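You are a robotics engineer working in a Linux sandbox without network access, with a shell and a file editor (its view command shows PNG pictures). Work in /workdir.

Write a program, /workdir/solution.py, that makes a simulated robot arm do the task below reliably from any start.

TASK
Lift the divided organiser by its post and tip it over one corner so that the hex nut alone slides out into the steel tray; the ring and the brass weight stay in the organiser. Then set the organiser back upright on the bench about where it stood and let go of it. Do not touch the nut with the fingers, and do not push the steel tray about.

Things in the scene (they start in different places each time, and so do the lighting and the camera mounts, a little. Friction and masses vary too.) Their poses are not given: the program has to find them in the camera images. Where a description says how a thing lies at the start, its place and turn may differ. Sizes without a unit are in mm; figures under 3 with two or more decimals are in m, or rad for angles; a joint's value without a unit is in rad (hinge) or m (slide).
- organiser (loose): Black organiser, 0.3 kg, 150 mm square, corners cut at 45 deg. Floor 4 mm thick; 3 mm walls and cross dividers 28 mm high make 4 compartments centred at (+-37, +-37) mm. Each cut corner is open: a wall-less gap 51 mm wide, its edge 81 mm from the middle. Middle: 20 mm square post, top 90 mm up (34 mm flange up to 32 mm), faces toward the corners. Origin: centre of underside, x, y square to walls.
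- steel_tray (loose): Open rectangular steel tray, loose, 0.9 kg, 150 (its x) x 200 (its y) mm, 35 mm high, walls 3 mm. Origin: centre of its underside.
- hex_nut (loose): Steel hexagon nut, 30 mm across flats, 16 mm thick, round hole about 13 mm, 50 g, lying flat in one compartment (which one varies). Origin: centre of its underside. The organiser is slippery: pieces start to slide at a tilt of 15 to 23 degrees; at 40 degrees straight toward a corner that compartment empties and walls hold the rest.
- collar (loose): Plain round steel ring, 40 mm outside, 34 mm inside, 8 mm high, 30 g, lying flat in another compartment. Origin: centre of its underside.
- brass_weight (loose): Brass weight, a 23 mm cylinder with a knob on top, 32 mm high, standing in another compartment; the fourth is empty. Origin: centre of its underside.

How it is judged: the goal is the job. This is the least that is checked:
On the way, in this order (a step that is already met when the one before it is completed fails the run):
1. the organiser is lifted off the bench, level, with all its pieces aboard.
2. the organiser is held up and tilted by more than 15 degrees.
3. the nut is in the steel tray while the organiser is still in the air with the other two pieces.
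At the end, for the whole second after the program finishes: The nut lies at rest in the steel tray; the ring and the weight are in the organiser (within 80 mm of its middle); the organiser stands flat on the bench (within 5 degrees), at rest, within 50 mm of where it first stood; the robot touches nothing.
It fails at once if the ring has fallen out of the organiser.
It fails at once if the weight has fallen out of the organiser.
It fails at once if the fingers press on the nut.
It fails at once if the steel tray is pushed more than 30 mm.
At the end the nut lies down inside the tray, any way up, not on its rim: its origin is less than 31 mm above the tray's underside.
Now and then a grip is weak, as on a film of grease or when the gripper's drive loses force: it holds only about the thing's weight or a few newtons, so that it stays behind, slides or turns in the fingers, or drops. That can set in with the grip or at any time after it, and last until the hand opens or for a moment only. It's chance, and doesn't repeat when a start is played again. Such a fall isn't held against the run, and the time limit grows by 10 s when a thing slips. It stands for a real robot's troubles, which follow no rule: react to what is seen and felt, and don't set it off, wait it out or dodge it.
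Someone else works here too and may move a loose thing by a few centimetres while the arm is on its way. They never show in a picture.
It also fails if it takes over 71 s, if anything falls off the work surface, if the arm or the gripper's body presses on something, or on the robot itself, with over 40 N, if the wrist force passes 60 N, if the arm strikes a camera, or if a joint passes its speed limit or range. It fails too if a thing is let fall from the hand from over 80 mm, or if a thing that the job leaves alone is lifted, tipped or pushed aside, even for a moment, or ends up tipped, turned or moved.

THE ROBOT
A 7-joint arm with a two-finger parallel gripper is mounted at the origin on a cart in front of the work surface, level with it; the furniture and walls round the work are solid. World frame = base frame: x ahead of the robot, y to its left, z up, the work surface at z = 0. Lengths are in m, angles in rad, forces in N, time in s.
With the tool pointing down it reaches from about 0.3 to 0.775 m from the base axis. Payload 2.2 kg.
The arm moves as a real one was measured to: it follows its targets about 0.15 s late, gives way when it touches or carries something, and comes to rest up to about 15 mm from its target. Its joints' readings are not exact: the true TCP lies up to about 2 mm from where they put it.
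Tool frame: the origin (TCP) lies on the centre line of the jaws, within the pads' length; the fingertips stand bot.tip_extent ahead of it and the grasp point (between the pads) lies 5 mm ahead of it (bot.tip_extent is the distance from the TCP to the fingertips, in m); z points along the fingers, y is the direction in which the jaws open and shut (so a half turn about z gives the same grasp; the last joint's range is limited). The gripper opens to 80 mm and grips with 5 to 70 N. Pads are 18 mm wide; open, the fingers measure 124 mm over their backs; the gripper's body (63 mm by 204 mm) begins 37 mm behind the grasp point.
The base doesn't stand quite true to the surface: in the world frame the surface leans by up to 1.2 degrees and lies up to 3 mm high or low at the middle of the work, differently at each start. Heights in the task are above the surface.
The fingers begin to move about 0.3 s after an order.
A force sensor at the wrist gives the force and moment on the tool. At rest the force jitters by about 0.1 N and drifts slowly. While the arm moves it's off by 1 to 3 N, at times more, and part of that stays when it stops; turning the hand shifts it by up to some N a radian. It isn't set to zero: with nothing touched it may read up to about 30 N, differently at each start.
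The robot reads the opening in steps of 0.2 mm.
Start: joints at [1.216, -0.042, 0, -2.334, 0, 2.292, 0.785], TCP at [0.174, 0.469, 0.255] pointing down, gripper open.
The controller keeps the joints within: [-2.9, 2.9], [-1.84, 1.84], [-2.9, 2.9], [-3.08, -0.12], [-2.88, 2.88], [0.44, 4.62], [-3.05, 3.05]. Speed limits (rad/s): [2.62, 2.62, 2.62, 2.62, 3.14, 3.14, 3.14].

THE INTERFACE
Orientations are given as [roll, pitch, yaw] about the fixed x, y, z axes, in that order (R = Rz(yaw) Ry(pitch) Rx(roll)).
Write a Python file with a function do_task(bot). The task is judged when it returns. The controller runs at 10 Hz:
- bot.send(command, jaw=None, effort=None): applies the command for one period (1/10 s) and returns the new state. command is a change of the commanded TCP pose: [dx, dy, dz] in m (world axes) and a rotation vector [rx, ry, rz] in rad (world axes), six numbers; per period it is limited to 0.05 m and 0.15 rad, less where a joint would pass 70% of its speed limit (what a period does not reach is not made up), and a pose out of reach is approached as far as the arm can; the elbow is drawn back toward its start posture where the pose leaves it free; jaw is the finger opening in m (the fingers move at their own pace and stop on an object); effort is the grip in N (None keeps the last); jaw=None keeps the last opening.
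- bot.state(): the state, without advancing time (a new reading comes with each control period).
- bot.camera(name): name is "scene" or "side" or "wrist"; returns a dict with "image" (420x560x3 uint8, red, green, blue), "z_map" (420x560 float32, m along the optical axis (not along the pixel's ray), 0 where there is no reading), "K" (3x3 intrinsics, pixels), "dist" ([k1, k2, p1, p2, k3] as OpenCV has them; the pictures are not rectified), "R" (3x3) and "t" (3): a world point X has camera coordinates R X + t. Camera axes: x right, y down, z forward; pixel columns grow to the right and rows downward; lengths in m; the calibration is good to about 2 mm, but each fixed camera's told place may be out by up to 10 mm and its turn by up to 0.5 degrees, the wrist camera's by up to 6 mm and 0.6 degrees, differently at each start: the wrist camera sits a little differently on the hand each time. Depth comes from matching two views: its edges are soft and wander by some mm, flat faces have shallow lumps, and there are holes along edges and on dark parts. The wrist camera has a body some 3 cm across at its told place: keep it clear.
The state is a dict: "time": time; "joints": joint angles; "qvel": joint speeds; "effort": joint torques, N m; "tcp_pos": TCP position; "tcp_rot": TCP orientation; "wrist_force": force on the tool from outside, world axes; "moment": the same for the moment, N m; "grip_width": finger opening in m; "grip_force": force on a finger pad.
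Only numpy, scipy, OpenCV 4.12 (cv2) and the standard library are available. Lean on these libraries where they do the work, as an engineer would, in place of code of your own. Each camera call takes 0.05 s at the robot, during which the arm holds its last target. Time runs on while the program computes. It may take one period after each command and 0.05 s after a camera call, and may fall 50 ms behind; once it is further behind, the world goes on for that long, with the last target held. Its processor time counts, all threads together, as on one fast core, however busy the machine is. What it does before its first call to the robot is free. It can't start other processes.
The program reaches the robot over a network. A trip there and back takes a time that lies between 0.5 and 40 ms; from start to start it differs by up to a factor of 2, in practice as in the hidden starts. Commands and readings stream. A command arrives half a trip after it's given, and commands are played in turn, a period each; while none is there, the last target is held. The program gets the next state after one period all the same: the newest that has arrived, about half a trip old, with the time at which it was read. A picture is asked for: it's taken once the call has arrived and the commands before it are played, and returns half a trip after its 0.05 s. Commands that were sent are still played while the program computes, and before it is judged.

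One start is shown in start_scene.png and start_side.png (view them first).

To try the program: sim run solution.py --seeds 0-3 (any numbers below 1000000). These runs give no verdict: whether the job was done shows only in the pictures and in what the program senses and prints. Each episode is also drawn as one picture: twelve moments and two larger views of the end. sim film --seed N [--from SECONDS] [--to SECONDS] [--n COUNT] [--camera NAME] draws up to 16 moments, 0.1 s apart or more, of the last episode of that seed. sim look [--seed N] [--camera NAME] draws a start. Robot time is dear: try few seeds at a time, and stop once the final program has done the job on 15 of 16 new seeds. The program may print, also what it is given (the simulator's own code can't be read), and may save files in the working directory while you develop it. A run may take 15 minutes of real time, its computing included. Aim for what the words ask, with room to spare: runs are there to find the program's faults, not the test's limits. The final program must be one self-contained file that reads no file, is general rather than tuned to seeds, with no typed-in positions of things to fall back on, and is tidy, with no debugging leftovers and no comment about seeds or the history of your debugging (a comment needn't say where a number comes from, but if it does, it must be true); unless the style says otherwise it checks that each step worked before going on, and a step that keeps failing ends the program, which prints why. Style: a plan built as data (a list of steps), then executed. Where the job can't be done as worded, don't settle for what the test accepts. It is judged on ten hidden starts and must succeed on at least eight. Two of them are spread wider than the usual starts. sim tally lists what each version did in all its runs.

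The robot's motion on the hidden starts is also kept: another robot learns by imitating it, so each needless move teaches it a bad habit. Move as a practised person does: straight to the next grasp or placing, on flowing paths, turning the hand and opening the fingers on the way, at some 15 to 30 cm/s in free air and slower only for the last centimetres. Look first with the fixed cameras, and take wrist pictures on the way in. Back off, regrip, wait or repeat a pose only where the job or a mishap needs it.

View /workdir/start_scene.png

View /workdir/start_side.png

```bash
cd /workdir; ls -la; sim --help; sim run --help; sim film --help; sim look --help; python3 -V; nproc; python3 -c "import matplotlib"
```

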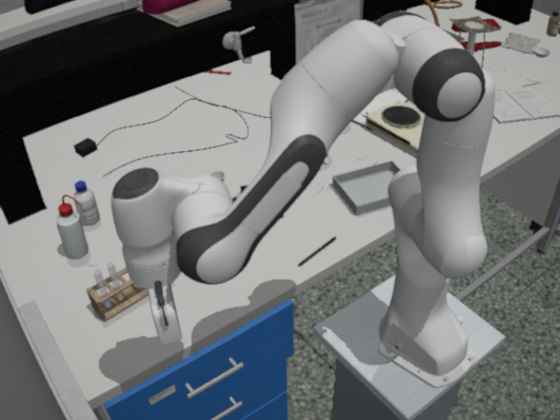

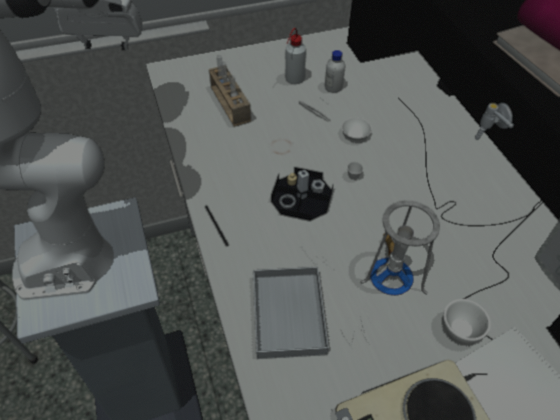

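```text
total 596
drwxr-xr-x  3 agent agent   4096 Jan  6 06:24 .
drwxr-xr-x 23 root  root    4096 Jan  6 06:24 ..
drwxr-xr-x  2 agent agent   4096 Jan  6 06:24 pics
-rw-r--r--  1 agent agent 331174 Jan  1  1970 start_scene.png
-rw-r--r--  1 agent agent 263334 Jan  1  1970 start_side.png
usage: sim [-h] {run,look,film,tally} ...

positional arguments:
  {run,look,film,tally}

options:
  -h, --help            show this help message and exit
usage: sim run [-h] [--seeds SEEDS] [--film] program

positional arguments:
  program

options:
  -h, --help     show this help message and exit
  --seeds SEEDS
  --film
usage: sim film [-h] [--seed SEED] [--from START] [--to STOP] [--n N]
                [--camera CAMERA]

options:
  -h, --help       show this help message and exit
  --seed SEED
  --from START
  --to STOP
  --n N
  --camera CAMERA
usage: sim look [-h] [--seed SEED] [--camera CAMERA]

options:
  -h, --help       show this help message and exit
  --seed SEED
  --camera CAMERA
Python 3.13.15
4
Traceback (most recent call last):
  File "<string>", line 1, in <module>
    import matplotlib
ModuleNotFoundError: No module named 'matplotlib'
```

```bash
cd /workdir; for s in 0 1 2 3 4 5 6 7; do sim look --seed $s --camera side; done; sim look --seed 0;  ls pics; sim tally
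```

```text
picture: /workdir/pics/look_1.png
picture: /workdir/pics/look_2.png
picture: /workdir/pics/look_3.png
picture: /workdir/pics/look_4.png
picture: /workdir/pics/look_5.png
picture: /workdir/pics/look_6.png
picture: /workdir/pics/look_7.png
picture: /workdir/pics/look_8.png
picture: /workdir/pics/look_9.png
look_1.png
look_2.png
look_3.png
look_4.png
look_5.png
look_6.png
look_7.png
look_8.png
look_9.png
no runs yet
```

```bash
cd /workdir; python3 -c "
import cv2,numpy as np
I=[cv2.imread(f'pics/look_{i}.png') for i in range(1,10)]
print([i.shape for i in I])
I=[cv2.resize(i,(560,420)) for i in I]
cv2.imwrite('m.png',np.vstack([np.hstack(I[k:k+3]) for k in (0,3,6)]))"
```

View /workdir/m.png

```text
[(420, 560, 3), (420, 560, 3), (420, 560, 3), (420, 560, 3), (420, 560, 3), (420, 560, 3), (420, 560, 3), (420, 560, 3), (420, 560, 3)]
```

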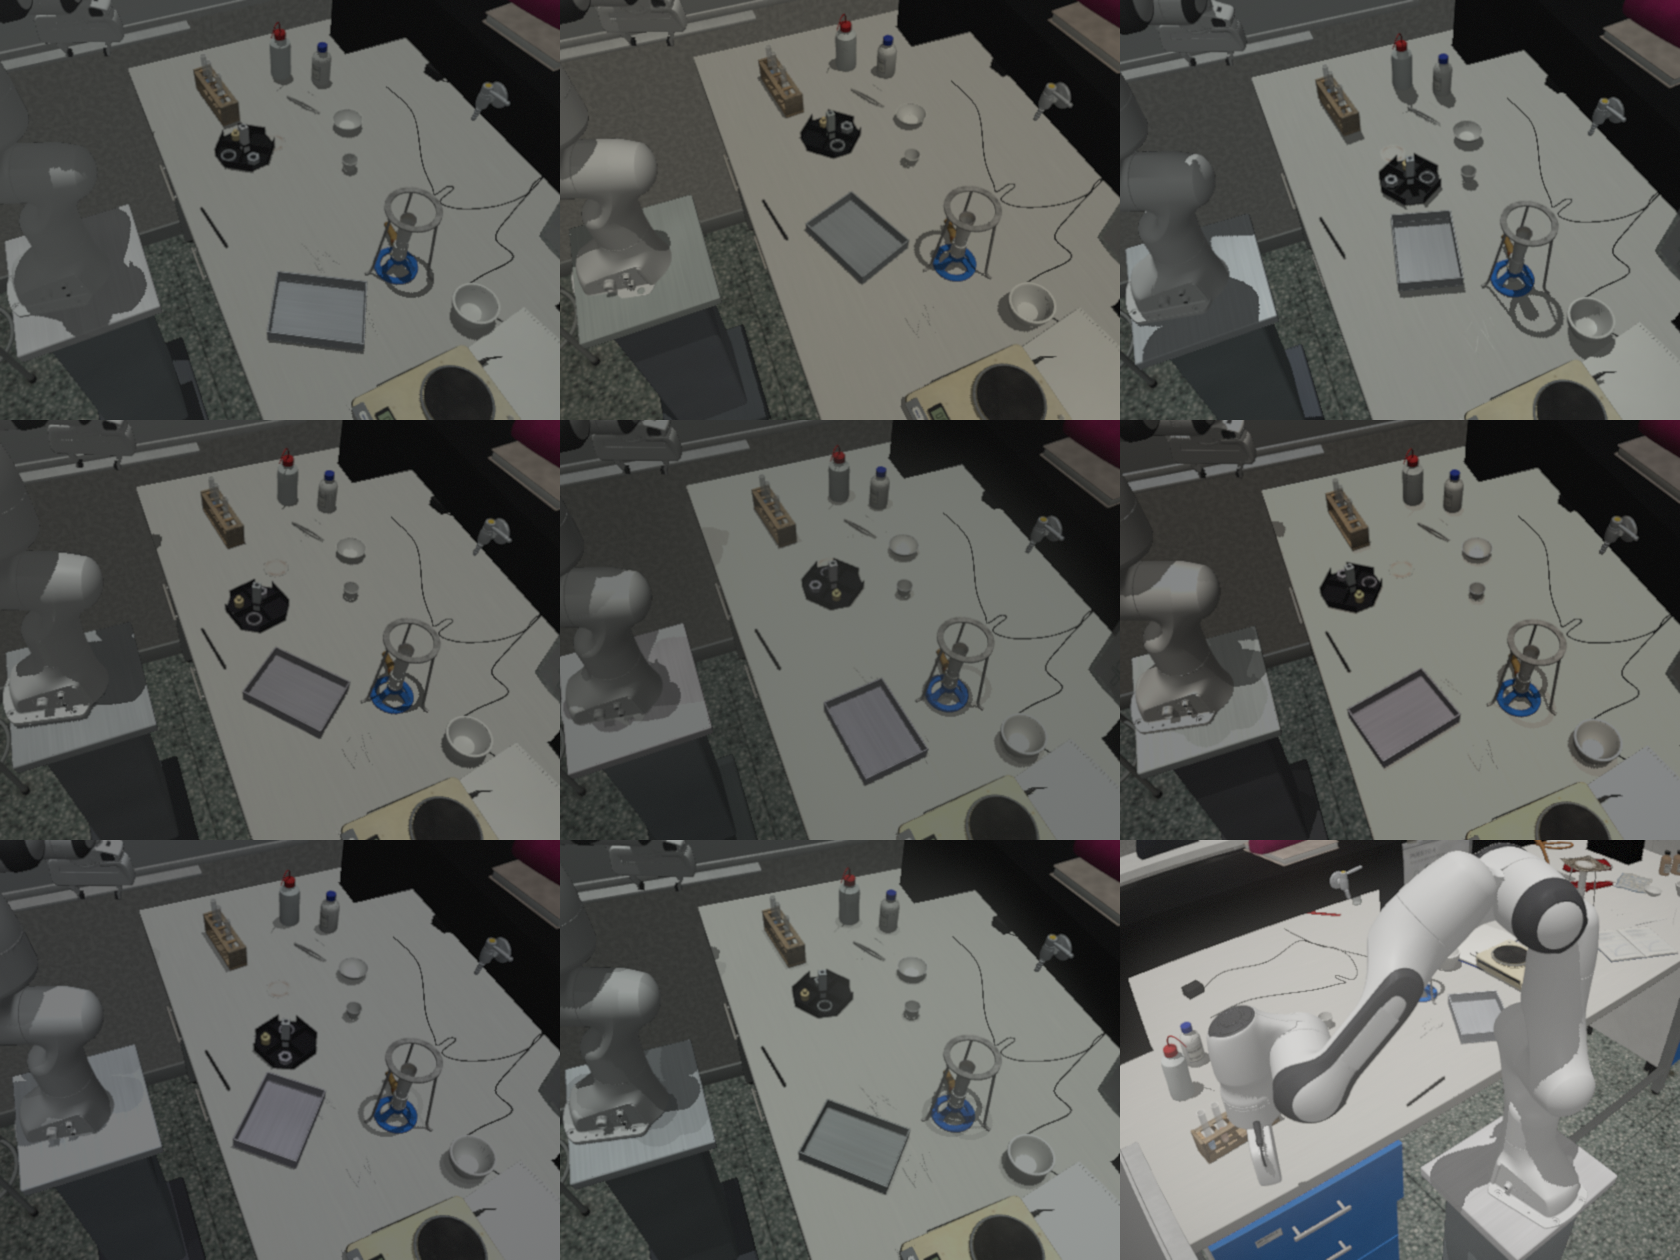

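```bash
cd /workdir; mkdir -p d; cat > probe0.py <<'E'
import pickle,glob,numpy as np
def do_task(bot):
    s=bot.state()
    d={n:bot.camera(n) for n in("side","scene","wrist")}
    d['state']=s; d['tip']=bot.tip_extent
    n=len(glob.glob('/workdir/d/s_*.pkl'))
    pickle.dump(d,open('/workdir/d/s_%d_%d.pkl'%(n,int(d['side']['image'].sum())%1000),'wb'))
    print(s,bot.tip_extent, dir(bot))
    for n in("side","scene","wrist"): print(n,d[n]['K'],d[n]['dist'],d[n]['R'],-d[n]['R'].T@d[n]['t'],d[n].keys())
E
sim run probe0.py --seeds 0-0; sim run probe0.py --seeds 1-5 | grep -v '^ \[' | cut -c1-200; ls d
```

```text
seed 0: ran (1.48 s)
  peaks (forces smoothed over 0.04 s; joint_speed as a share of its limit): {'wrist_N': 0.04, 'joint_speed': 0.0}
  printed:
    {'time': 0.0, 'joints': array([ 1.21587715e+00, -3.90867066e-02,  1.43726437e-04, -2.33394123e+00,
           -3.39191940e-06,  2.29243773e+00,  7.85442844e-01]), 'qvel': array([-0.00184903, -0.00048421, -0.00146272, -0.0001311 ,  0.00078085,
            0.00314478,  0.00021935]), 'effort': array([ -0.12683819, -27.5527955 ,  -0.14609252,  21.06634887,
             0.46657251,   2.38403975,  -0.04611254]), 'tcp_pos': array([0.17365787, 0.4687734 , 0.2535999 ]), 'tcp_rot': array([3.14158439e+00, 2.41679743e-03, 1.21597716e+00]), 'wrist_force': array([ 2.69657764,  4.95922209, -8.2924331 ]), 'moment': array([ 0.11665978, -0.1615557 , -0.06067795]), 'grip_force': 0.0, 'grip_width': 0.080514} 0.0136 ['IKError', '__class__', '__delattr__', '__dict__', '__dir__', '__doc__', '__eq__', '__format__', '__ge__', '__getattribute__', '__getstate__', '__gt__', '__hash__', '__init__', '__init_subclass__', '__le__', '__lt__', '__module__', '__ne__', '__new__', '__reduce__', '__reduce_ex__', '__repr__', '__setattr__', '__sizeof__', '__str__', '__subclasshook__', '__weakref__', 'camera', 'send', 'state', 'tip_extent']
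    side [[540.00856681   0.         280.05728269]
     [  0.         540.00856681 208.14858956]
     [  0.           0.           1.        ]] [0.0421644 0.        0.        0.        0.       ] [[ 0.92418033 -0.38116995 -0.02449875]
     [-0.30742688 -0.70425354 -0.63993411]
     [ 0.22667032  0.59894609 -0.76803916]] [ 0.1840733  -0.81857398  1.04418649] dict_keys(['image', 'z_map', 'K', 'dist', 'R', 't'])
    scene [[565.85149668   0.         280.94119178]
     [  0.         565.85149668 205.04762298]
     [  0.           0.           1.        ]] [-0.23005883  0.          0.          0.          0.        ] [[-0.61066952 -0.79126258 -0.031405  ]
     [-0.49082791  0.40933021 -0.76911426]
     [ 0.62142634 -0.45426018 -0.63833924]] [-0.46310357  0.6371574   0.98819909] dict_keys(['image', 'z_map', 'K', 'dist', 'R', 't'])
    wrist [[393.43148428   0.         279.40562641]
     [  0.         393.43148428 212.49631265]
     [  0.           0.           1.        ]] [-0.04664502  0.          0.          0.          0.        ] [[ 9.37754334e-01 -3.47299277e-01  1.45119478e-04]
     [-3.22374768e-01 -8.70299248e-01  3.72362360e-01]
     [-1.29194881e-01 -3.49231200e-01 -9.28087416e-01]] [0.22375522 0.5368158  0.33218866] dict_keys(['image', 'z_map', 'K', 'dist', 'R', 't'])
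1 run
seed 1: ran (1.5 s)
  peaks (forces smoothed over 0.04 s; joint_speed as a share of its limit): {'wrist_N': 0.06, 'joint_speed': 0.0}
  printed:
    {'time': 0.0, 'joints': array([ 1.21590466e+00, -3.90389486e-02,  1.05252631e-04, -2.33396193e+00,
            4.28915982e-06,  2.29251109e+00,  7.85388589e-01]), 'qvel': array([-0.00161463, -0.00017199,  0.00205131,  0.00163613,  0.00104801,
            0.00157241,  0.00104876]), 'effort': array([ -0.43733909, -27.15562682,  -0.45736019,  21.26606032,
             0.49088377,   2.42034296,  -0.04672973]), 'tcp_pos': array([0.17366325, 0.46877467, 0.25357355]), 'tcp_rot': array([3.14159178e+00, 2.41189282e-03, 1.21601541e+00]), 'wrist_force': array(
    side [[540.00856681   0.         280.05728269]
     [  0.         540.00856681 208.14858956]
     [  0.           0.           1.        ]] [0.0421644 0.        0.        0.        0.       ] [[ 0.93191635 -0.3619163  -0.02342034]
     [-0.30219441 -0.73918529 -0.60190003]
     [ 0.20052546  0.56799797 -0.79822794]] [ 0.21924458 -0.80114577  1.07925127] dict_keys(['image', 'z_map', 'K', 'dist', 'R', 't'])
    scene [[565.85149668   0.         280.94119178]
     [  0.         565.85149668 205.04762298]
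     [  0.           0.           1.        ]] [-0.23005883  0.          0.          0.          0.        ] [[-0.57818979 -0.81589222  0.00405692]
     [-0.52263851  0.36654534 -0.76973599]
     [ 0.62653456 -0.44717379 -0.63834947]] [-0.42925103  0.66874394  0.99111029] dict_keys(['image', 'z_map', 'K', 'dist', 'R', 't'])
    wrist [[393.43148428   0.         279.40562641]
     [  0.         393.43148428 212.49631265]
     [  0.           0.           1.        ]] [-0.04664502  0.          0.          0.          0.        ] [[ 9.37754339e-01 -3.47299264e-01  1.45031824e-04]
     [-3.22372733e-01 -8.70293877e-01  3.72376677e-01]
     [-1.29199925e-01 -3.49244599e-01 -9.28081672e-01]] [0.22375709 0.53681775 0.33218274] dict_keys(['image', 'z_map', 'K', 'dist', 'R', 't'])
seed 2: ran (1.48 s)
  peaks (forces smoothed over 0.04 s; joint_speed as a share of its limit): {'wrist_N': 0.04, 'joint_speed': 0.0}
  printed:
    {'time': 0.0, 'joints': array([ 1.21594176e+00, -3.90653470e-02,  1.22900615e-04, -2.33394506e+00,
           -2.54891778e-05,  2.29253263e+00,  7.85406935e-01]), 'qvel': array([ 0.00113989,  0.00028723,  0.00098047, -0.00187609,  0.0007265 ,
            0.00043187,  0.00019788]), 'effort': array([ -0.05102508, -27.63778917,  -0.08348719,  21.0231976 ,
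             0.46795745,   2.3778794 ,  -0.06197127]), 'tcp_pos': array([0.17364494, 0.46879559, 0.25359588]), 'tcp_rot': array([3.14156874e+00, 2.34708728e-03, 1.21607147e+00]), 'wrist_force': array(
    side [[540.00856681   0.         280.05728269]
     [  0.         540.00856681 208.14858956]
     [  0.           0.           1.        ]] [0.0421644 0.        0.        0.        0.       ] [[ 0.93148693 -0.36358644 -0.01170456]
     [-0.28212576 -0.70172942 -0.65420247]
     [ 0.22964572  0.61268321 -0.75622889]] [ 0.20384771 -0.81966945  1.05710226] dict_keys(['image', 'z_map', 'K', 'dist', 'R', 't'])
    scene [[565.85149668   0.         280.94119178]
     [  0.         565.85149668 205.04762298]
     [  0.           0.           1.        ]] [-0.23005883  0.          0.          0.          0.        ] [[-0.58412775 -0.81152044 -0.01514438]
     [-0.51004731  0.38151559 -0.77090699]
     [ 0.6313846  -0.44258382 -0.63676766]] [-0.47286251  0.63736968  0.98768058] dict_keys(['image', 'z_map', 'K', 'dist', 'R', 't'])
    wrist [[393.43148428   0.         279.40562641]
     [  0.         393.43148428 212.49631265]
     [  0.           0.           1.        ]] [-0.04664502  0.          0.          0.          0.        ] [[ 9.37754184e-01 -3.47299681e-01  1.44995714e-04]
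     [-3.22375567e-01 -8.70300387e-01  3.72359008e-01]
     [-1.29193975e-01 -3.49227961e-01 -9.28088761e-01]] [0.22375585 0.53681198 0.33219883] dict_keys(['image', 'z_map', 'K', 'dist', 'R', 't'])
seed 3: ran (1.51 s)
  peaks (forces smoothed over 0.04 s; joint_speed as a share of its limit): {'wrist_N': 0.04, 'joint_speed': 0.0}
  printed:
    {'time': 0.0, 'joints': array([ 1.21591507e+00, -3.90663918e-02,  9.53423537e-05, -2.33394690e+00,
            4.01278791e-05,  2.29249642e+00,  7.85415554e-01]), 'qvel': array([ 1.73471981e-04,  1.16601280e-03, -4.06012794e-04, -1.13976575e-03,
           -2.13245260e-04, -3.46108063e-04,  1.17384882e-05]), 'effort': array([  0.4512068 , -27.58603103,   0.42498747,  21.02813729,
             0.46158231,   2.38856055,  -0.04346787]), 'tcp_pos': array([0.17366154, 0.4687808 , 0.25359244]), 'tcp_rot': array([-3.14156636e+00,  2.38409152e-03,  1.21596527e+00]), 'wrist_force': arr
    side [[540.00856681   0.         280.05728269]
     [  0.         540.00856681 208.14858956]
     [  0.           0.           1.        ]] [0.0421644 0.        0.        0.        0.       ] [[ 0.9359819  -0.34995797  0.03830532]
     [-0.24593941 -0.72784432 -0.64012222]
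     [ 0.25189619  0.58972203 -0.76731756]] [ 0.16218775 -0.81169004  1.05380683] dict_keys(['image', 'z_map', 'K', 'dist', 'R', 't'])
    scene [[565.85149668   0.         280.94119178]
     [  0.         565.85149668 205.04762298]
     [  0.           0.           1.        ]] [-0.23005883  0.          0.          0.          0.        ] [[-0.56582528 -0.82451618  0.0038492 ]
     [-0.51080168  0.34686604 -0.78661655]
     [ 0.64724292 -0.44705371 -0.61742982]] [-0.47795482  0.65798484  0.96942756] dict_keys(['image', 'z_map', 'K', 'dist', 'R', 't'])
    wrist [[393.43148428   0.         279.40562641]
     [  0.         393.43148428 212.49631265]
     [  0.           0.           1.        ]] [-0.04664502  0.          0.          0.          0.        ] [[ 9.37754716e-01 -3.47298247e-01  1.46076022e-04]
     [-3.22374297e-01 -8.70299885e-01  3.72361279e-01]
     [-1.29193289e-01 -3.49230636e-01 -9.28087850e-01]] [0.22375497 0.53681441 0.33219179] dict_keys(['image', 'z_map', 'K', 'dist', 'R', 't'])
seed 4: ran (1.5 s)
  peaks (forces smoothed over 0.04 s; joint_speed as a share of its limit): {'wrist_N': 0.06, 'joint_speed': 0.0}
  printed:
    {'time': 0.0, 'joints': array([ 1.21591126e+00, -3.90364975e-02,  1.15394430e-04, -2.33391772e+00,
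            9.91942638e-06,  2.29249464e+00,  7.85355701e-01]), 'qvel': array([-0.00055144, -0.00091007, -0.00089259,  0.00051469,  0.00063454,
           -0.00017707, -0.00023074]), 'effort': array([ -0.29013815, -27.16957452,  -0.32892502,  21.25878529,
             0.47297974,   2.43598626,  -0.06610904]), 'tcp_pos': array([0.17365981, 0.46879091, 0.25358988]), 'tcp_rot': array([-3.14158963e+00,  2.38659095e-03,  1.21606130e+00]), 'wrist_force': arr
    side [[540.00856681   0.         280.05728269]
     [  0.         540.00856681 208.14858956]
     [  0.           0.           1.        ]] [0.0421644 0.        0.        0.        0.       ] [[ 9.31947147e-01 -3.62594120e-01  1.39956068e-04]
     [-2.84674616e-01 -7.31915730e-01 -6.19079742e-01]
     [ 2.24577110e-01  5.76909757e-01 -7.85328118e-01]] [ 0.20292971 -0.79862373  1.08372587] dict_keys(['image', 'z_map', 'K', 'dist', 'R', 't'])
    scene [[565.85149668   0.         280.94119178]
     [  0.         565.85149668 205.04762298]
     [  0.           0.           1.        ]] [-0.23005883  0.          0.          0.          0.        ] [[-0.58603192 -0.8101004   0.0174335 ]
     [-0.52811719  0.365549   -0.76646341]
     [ 0.61453952 -0.45837895 -0.64205133]] [-0.44062601  0.67676984  1.01337212] dict_keys(['image', 'z_map', 'K', 'dist', 'R', 't'])
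    wrist [[393.43148428   0.         279.40562641]
     [  0.         393.43148428 212.49631265]
     [  0.           0.           1.        ]] [-0.04664502  0.          0.          0.          0.        ] [[ 9.37754574e-01 -3.47298630e-01  1.45296119e-04]
     [-3.22372145e-01 -8.70293810e-01  3.72377342e-01]
     [-1.29199691e-01 -3.49245395e-01 -9.28081405e-01]] [0.22375787 0.53681934 0.33218232] dict_keys(['image', 'z_map', 'K', 'dist', 'R', 't'])
seed 5: ran (1.48 s)
  peaks (forces smoothed over 0.04 s; joint_speed as a share of its limit): {'wrist_N': 0.05, 'joint_speed': 0.0}
  printed:
    {'time': 0.0, 'joints': array([ 1.21591727e+00, -3.90969975e-02,  1.07976457e-04, -2.33399098e+00,
            1.59516804e-05,  2.29245931e+00,  7.85347319e-01]), 'qvel': array([-0.00094028, -0.00184292,  0.00062598, -0.00011173,  0.00091538,
           -0.00190698, -0.00111682]), 'effort': array([ -0.16725741, -27.69098482,  -0.19906261,  20.98325587,
             0.45924692,   2.37131073,  -0.03988627]), 'tcp_pos': array([0.1736489 , 0.4687612 , 0.25358555]), 'tcp_rot': array([-3.14158480e+00,  2.43467478e-03,  1.21606430e+00]), 'wrist_force': arr
    side [[540.00856681   0.         280.05728269]
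     [  0.         540.00856681 208.14858956]
     [  0.           0.           1.        ]] [0.0421644 0.        0.        0.        0.       ] [[ 0.9421089  -0.33472779 -0.01970105]
     [-0.26602266 -0.7103833  -0.65160381]
     [ 0.2041146   0.61912267 -0.7583036 ]] [ 0.21054957 -0.83103668  1.04747658] dict_keys(['image', 'z_map', 'K', 'dist', 'R', 't'])
    scene [[565.85149668   0.         280.94119178]
     [  0.         565.85149668 205.04762298]
     [  0.           0.           1.        ]] [-0.23005883  0.          0.          0.          0.        ] [[-0.58237613 -0.812652   -0.02085109]
     [-0.49378398  0.3740064  -0.7850456 ]
     [ 0.64576732 -0.44689588 -0.61908694]] [-0.45427206  0.66141043  0.98878117] dict_keys(['image', 'z_map', 'K', 'dist', 'R', 't'])
    wrist [[393.43148428   0.         279.40562641]
     [  0.         393.43148428 212.49631265]
     [  0.           0.           1.        ]] [-0.04664502  0.          0.          0.          0.        ] [[ 9.37754337e-01 -3.47299271e-01  1.44590502e-04]
     [-3.22375261e-01 -8.70301164e-01  3.72357457e-01]
     [-1.29193636e-01 -3.49226433e-01 -9.28089383e-01]] [0.2237545  0.53681169 0.33219755] dict_keys(['image', 'z_map', 'K', 'dist', 'R', 't'])
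5 run
s_0_969.pkl
s_1_474.pkl
s_2_981.pkl
s_3_128.pkl
s_4_89.pkl
s_5_217.pkl
```

```bash
cd /workdir; cat > u.py <<'E'
import pickle,glob,numpy as np,cv2
from scipy.spatial.transform import Rotation as Rot
def cloud(c):
    h,w=c['z_map'].shape
    uv=np.stack(np.meshgrid(np.arange(w),np.arange(h)),-1).reshape(-1,1,2).astype(np.float32)
    n=cv2.undistortPoints(uv,np.array(c['K']),np.array(c['dist'])).reshape(h,w,2)
    z=c['z_map']
    P=np.dstack([n*z[...,None],z])
    return (P-c['t'])@c['R'], z>0
def top(c,x0=0.1,x1=1.0,y0=-.6,y1=.6,res=.002,zmax=.2):
    P,ok=cloud(c);p=P[ok];col=c['image'][ok]
    o=np.argsort(p[:,2]);p=p[o];col=col[o]
    W=int((y1-y0)/res);H=int((x1-x0)/res)
    i=((x1-p[:,0])/res).astype(int);j=((y1-p[:,1])/res).astype(int)
    m=(i>=0)&(i<H)&(j>=0)&(j<W)&(p[:,2]<.4)
    A=np.zeros((H,W,3),np.uint8);Z=np.zeros((H,W),np.uint8)
    A[i[m],j[m]]=col[m][:,::-1];Z[i[m],j[m]]=np.clip((p[m,2]+.02)/zmax*255,0,255)
    return A,cv2.applyColorMap(Z,cv2.COLORMAP_TURBO)
E
python3 -c "
from u import *
d=pickle.load(open(sorted(glob.glob('d/s_*'))[0],'rb'))
c=d['side'];P,ok=cloud(c)
Z=cv2.applyColorMap(np.clip((P[...,2]+.02)/.12*255,0,255).astype(np.uint8),cv2.COLORMAP_TURBO);Z[~ok]=0
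a=np.hstack([c['image'][...,::-1],Z])
a=cv2.resize(a,None,fx=1.6,fy=1.6,interpolation=cv2.INTER_NEAREST)
A,B=top(c,res=.003,zmax=.25)
b=cv2.resize(np.hstack([A,B]),(a.shape[1],int(a.shape[1]*300/800)),interpolation=cv2.INTER_NEAREST)
cv2.imwrite('m.png',np.vstack([a,b]))
s=d['state'];w=d['wrist'];R=Rot.from_euler('xyz',s['tcp_rot']).as_matrix()
print(R.T@(-w['R'].T@w['t']-s['tcp_pos']),R.T@w['R'].T)
cv2.imwrite('w.png',w['image'][...,::-1])
"
```

View /workdir/m.png

View /workdir/w.png

```text
[ 0.08101868  0.02333806 -0.0787846 ] [[ 1.29241755e-04 -9.28984638e-01 -3.70118258e-01]
 [ 9.99999982e-01  6.92966592e-05  1.75258096e-04]
 [-1.37164120e-04 -3.70118274e-01  9.28984631e-01]]
```

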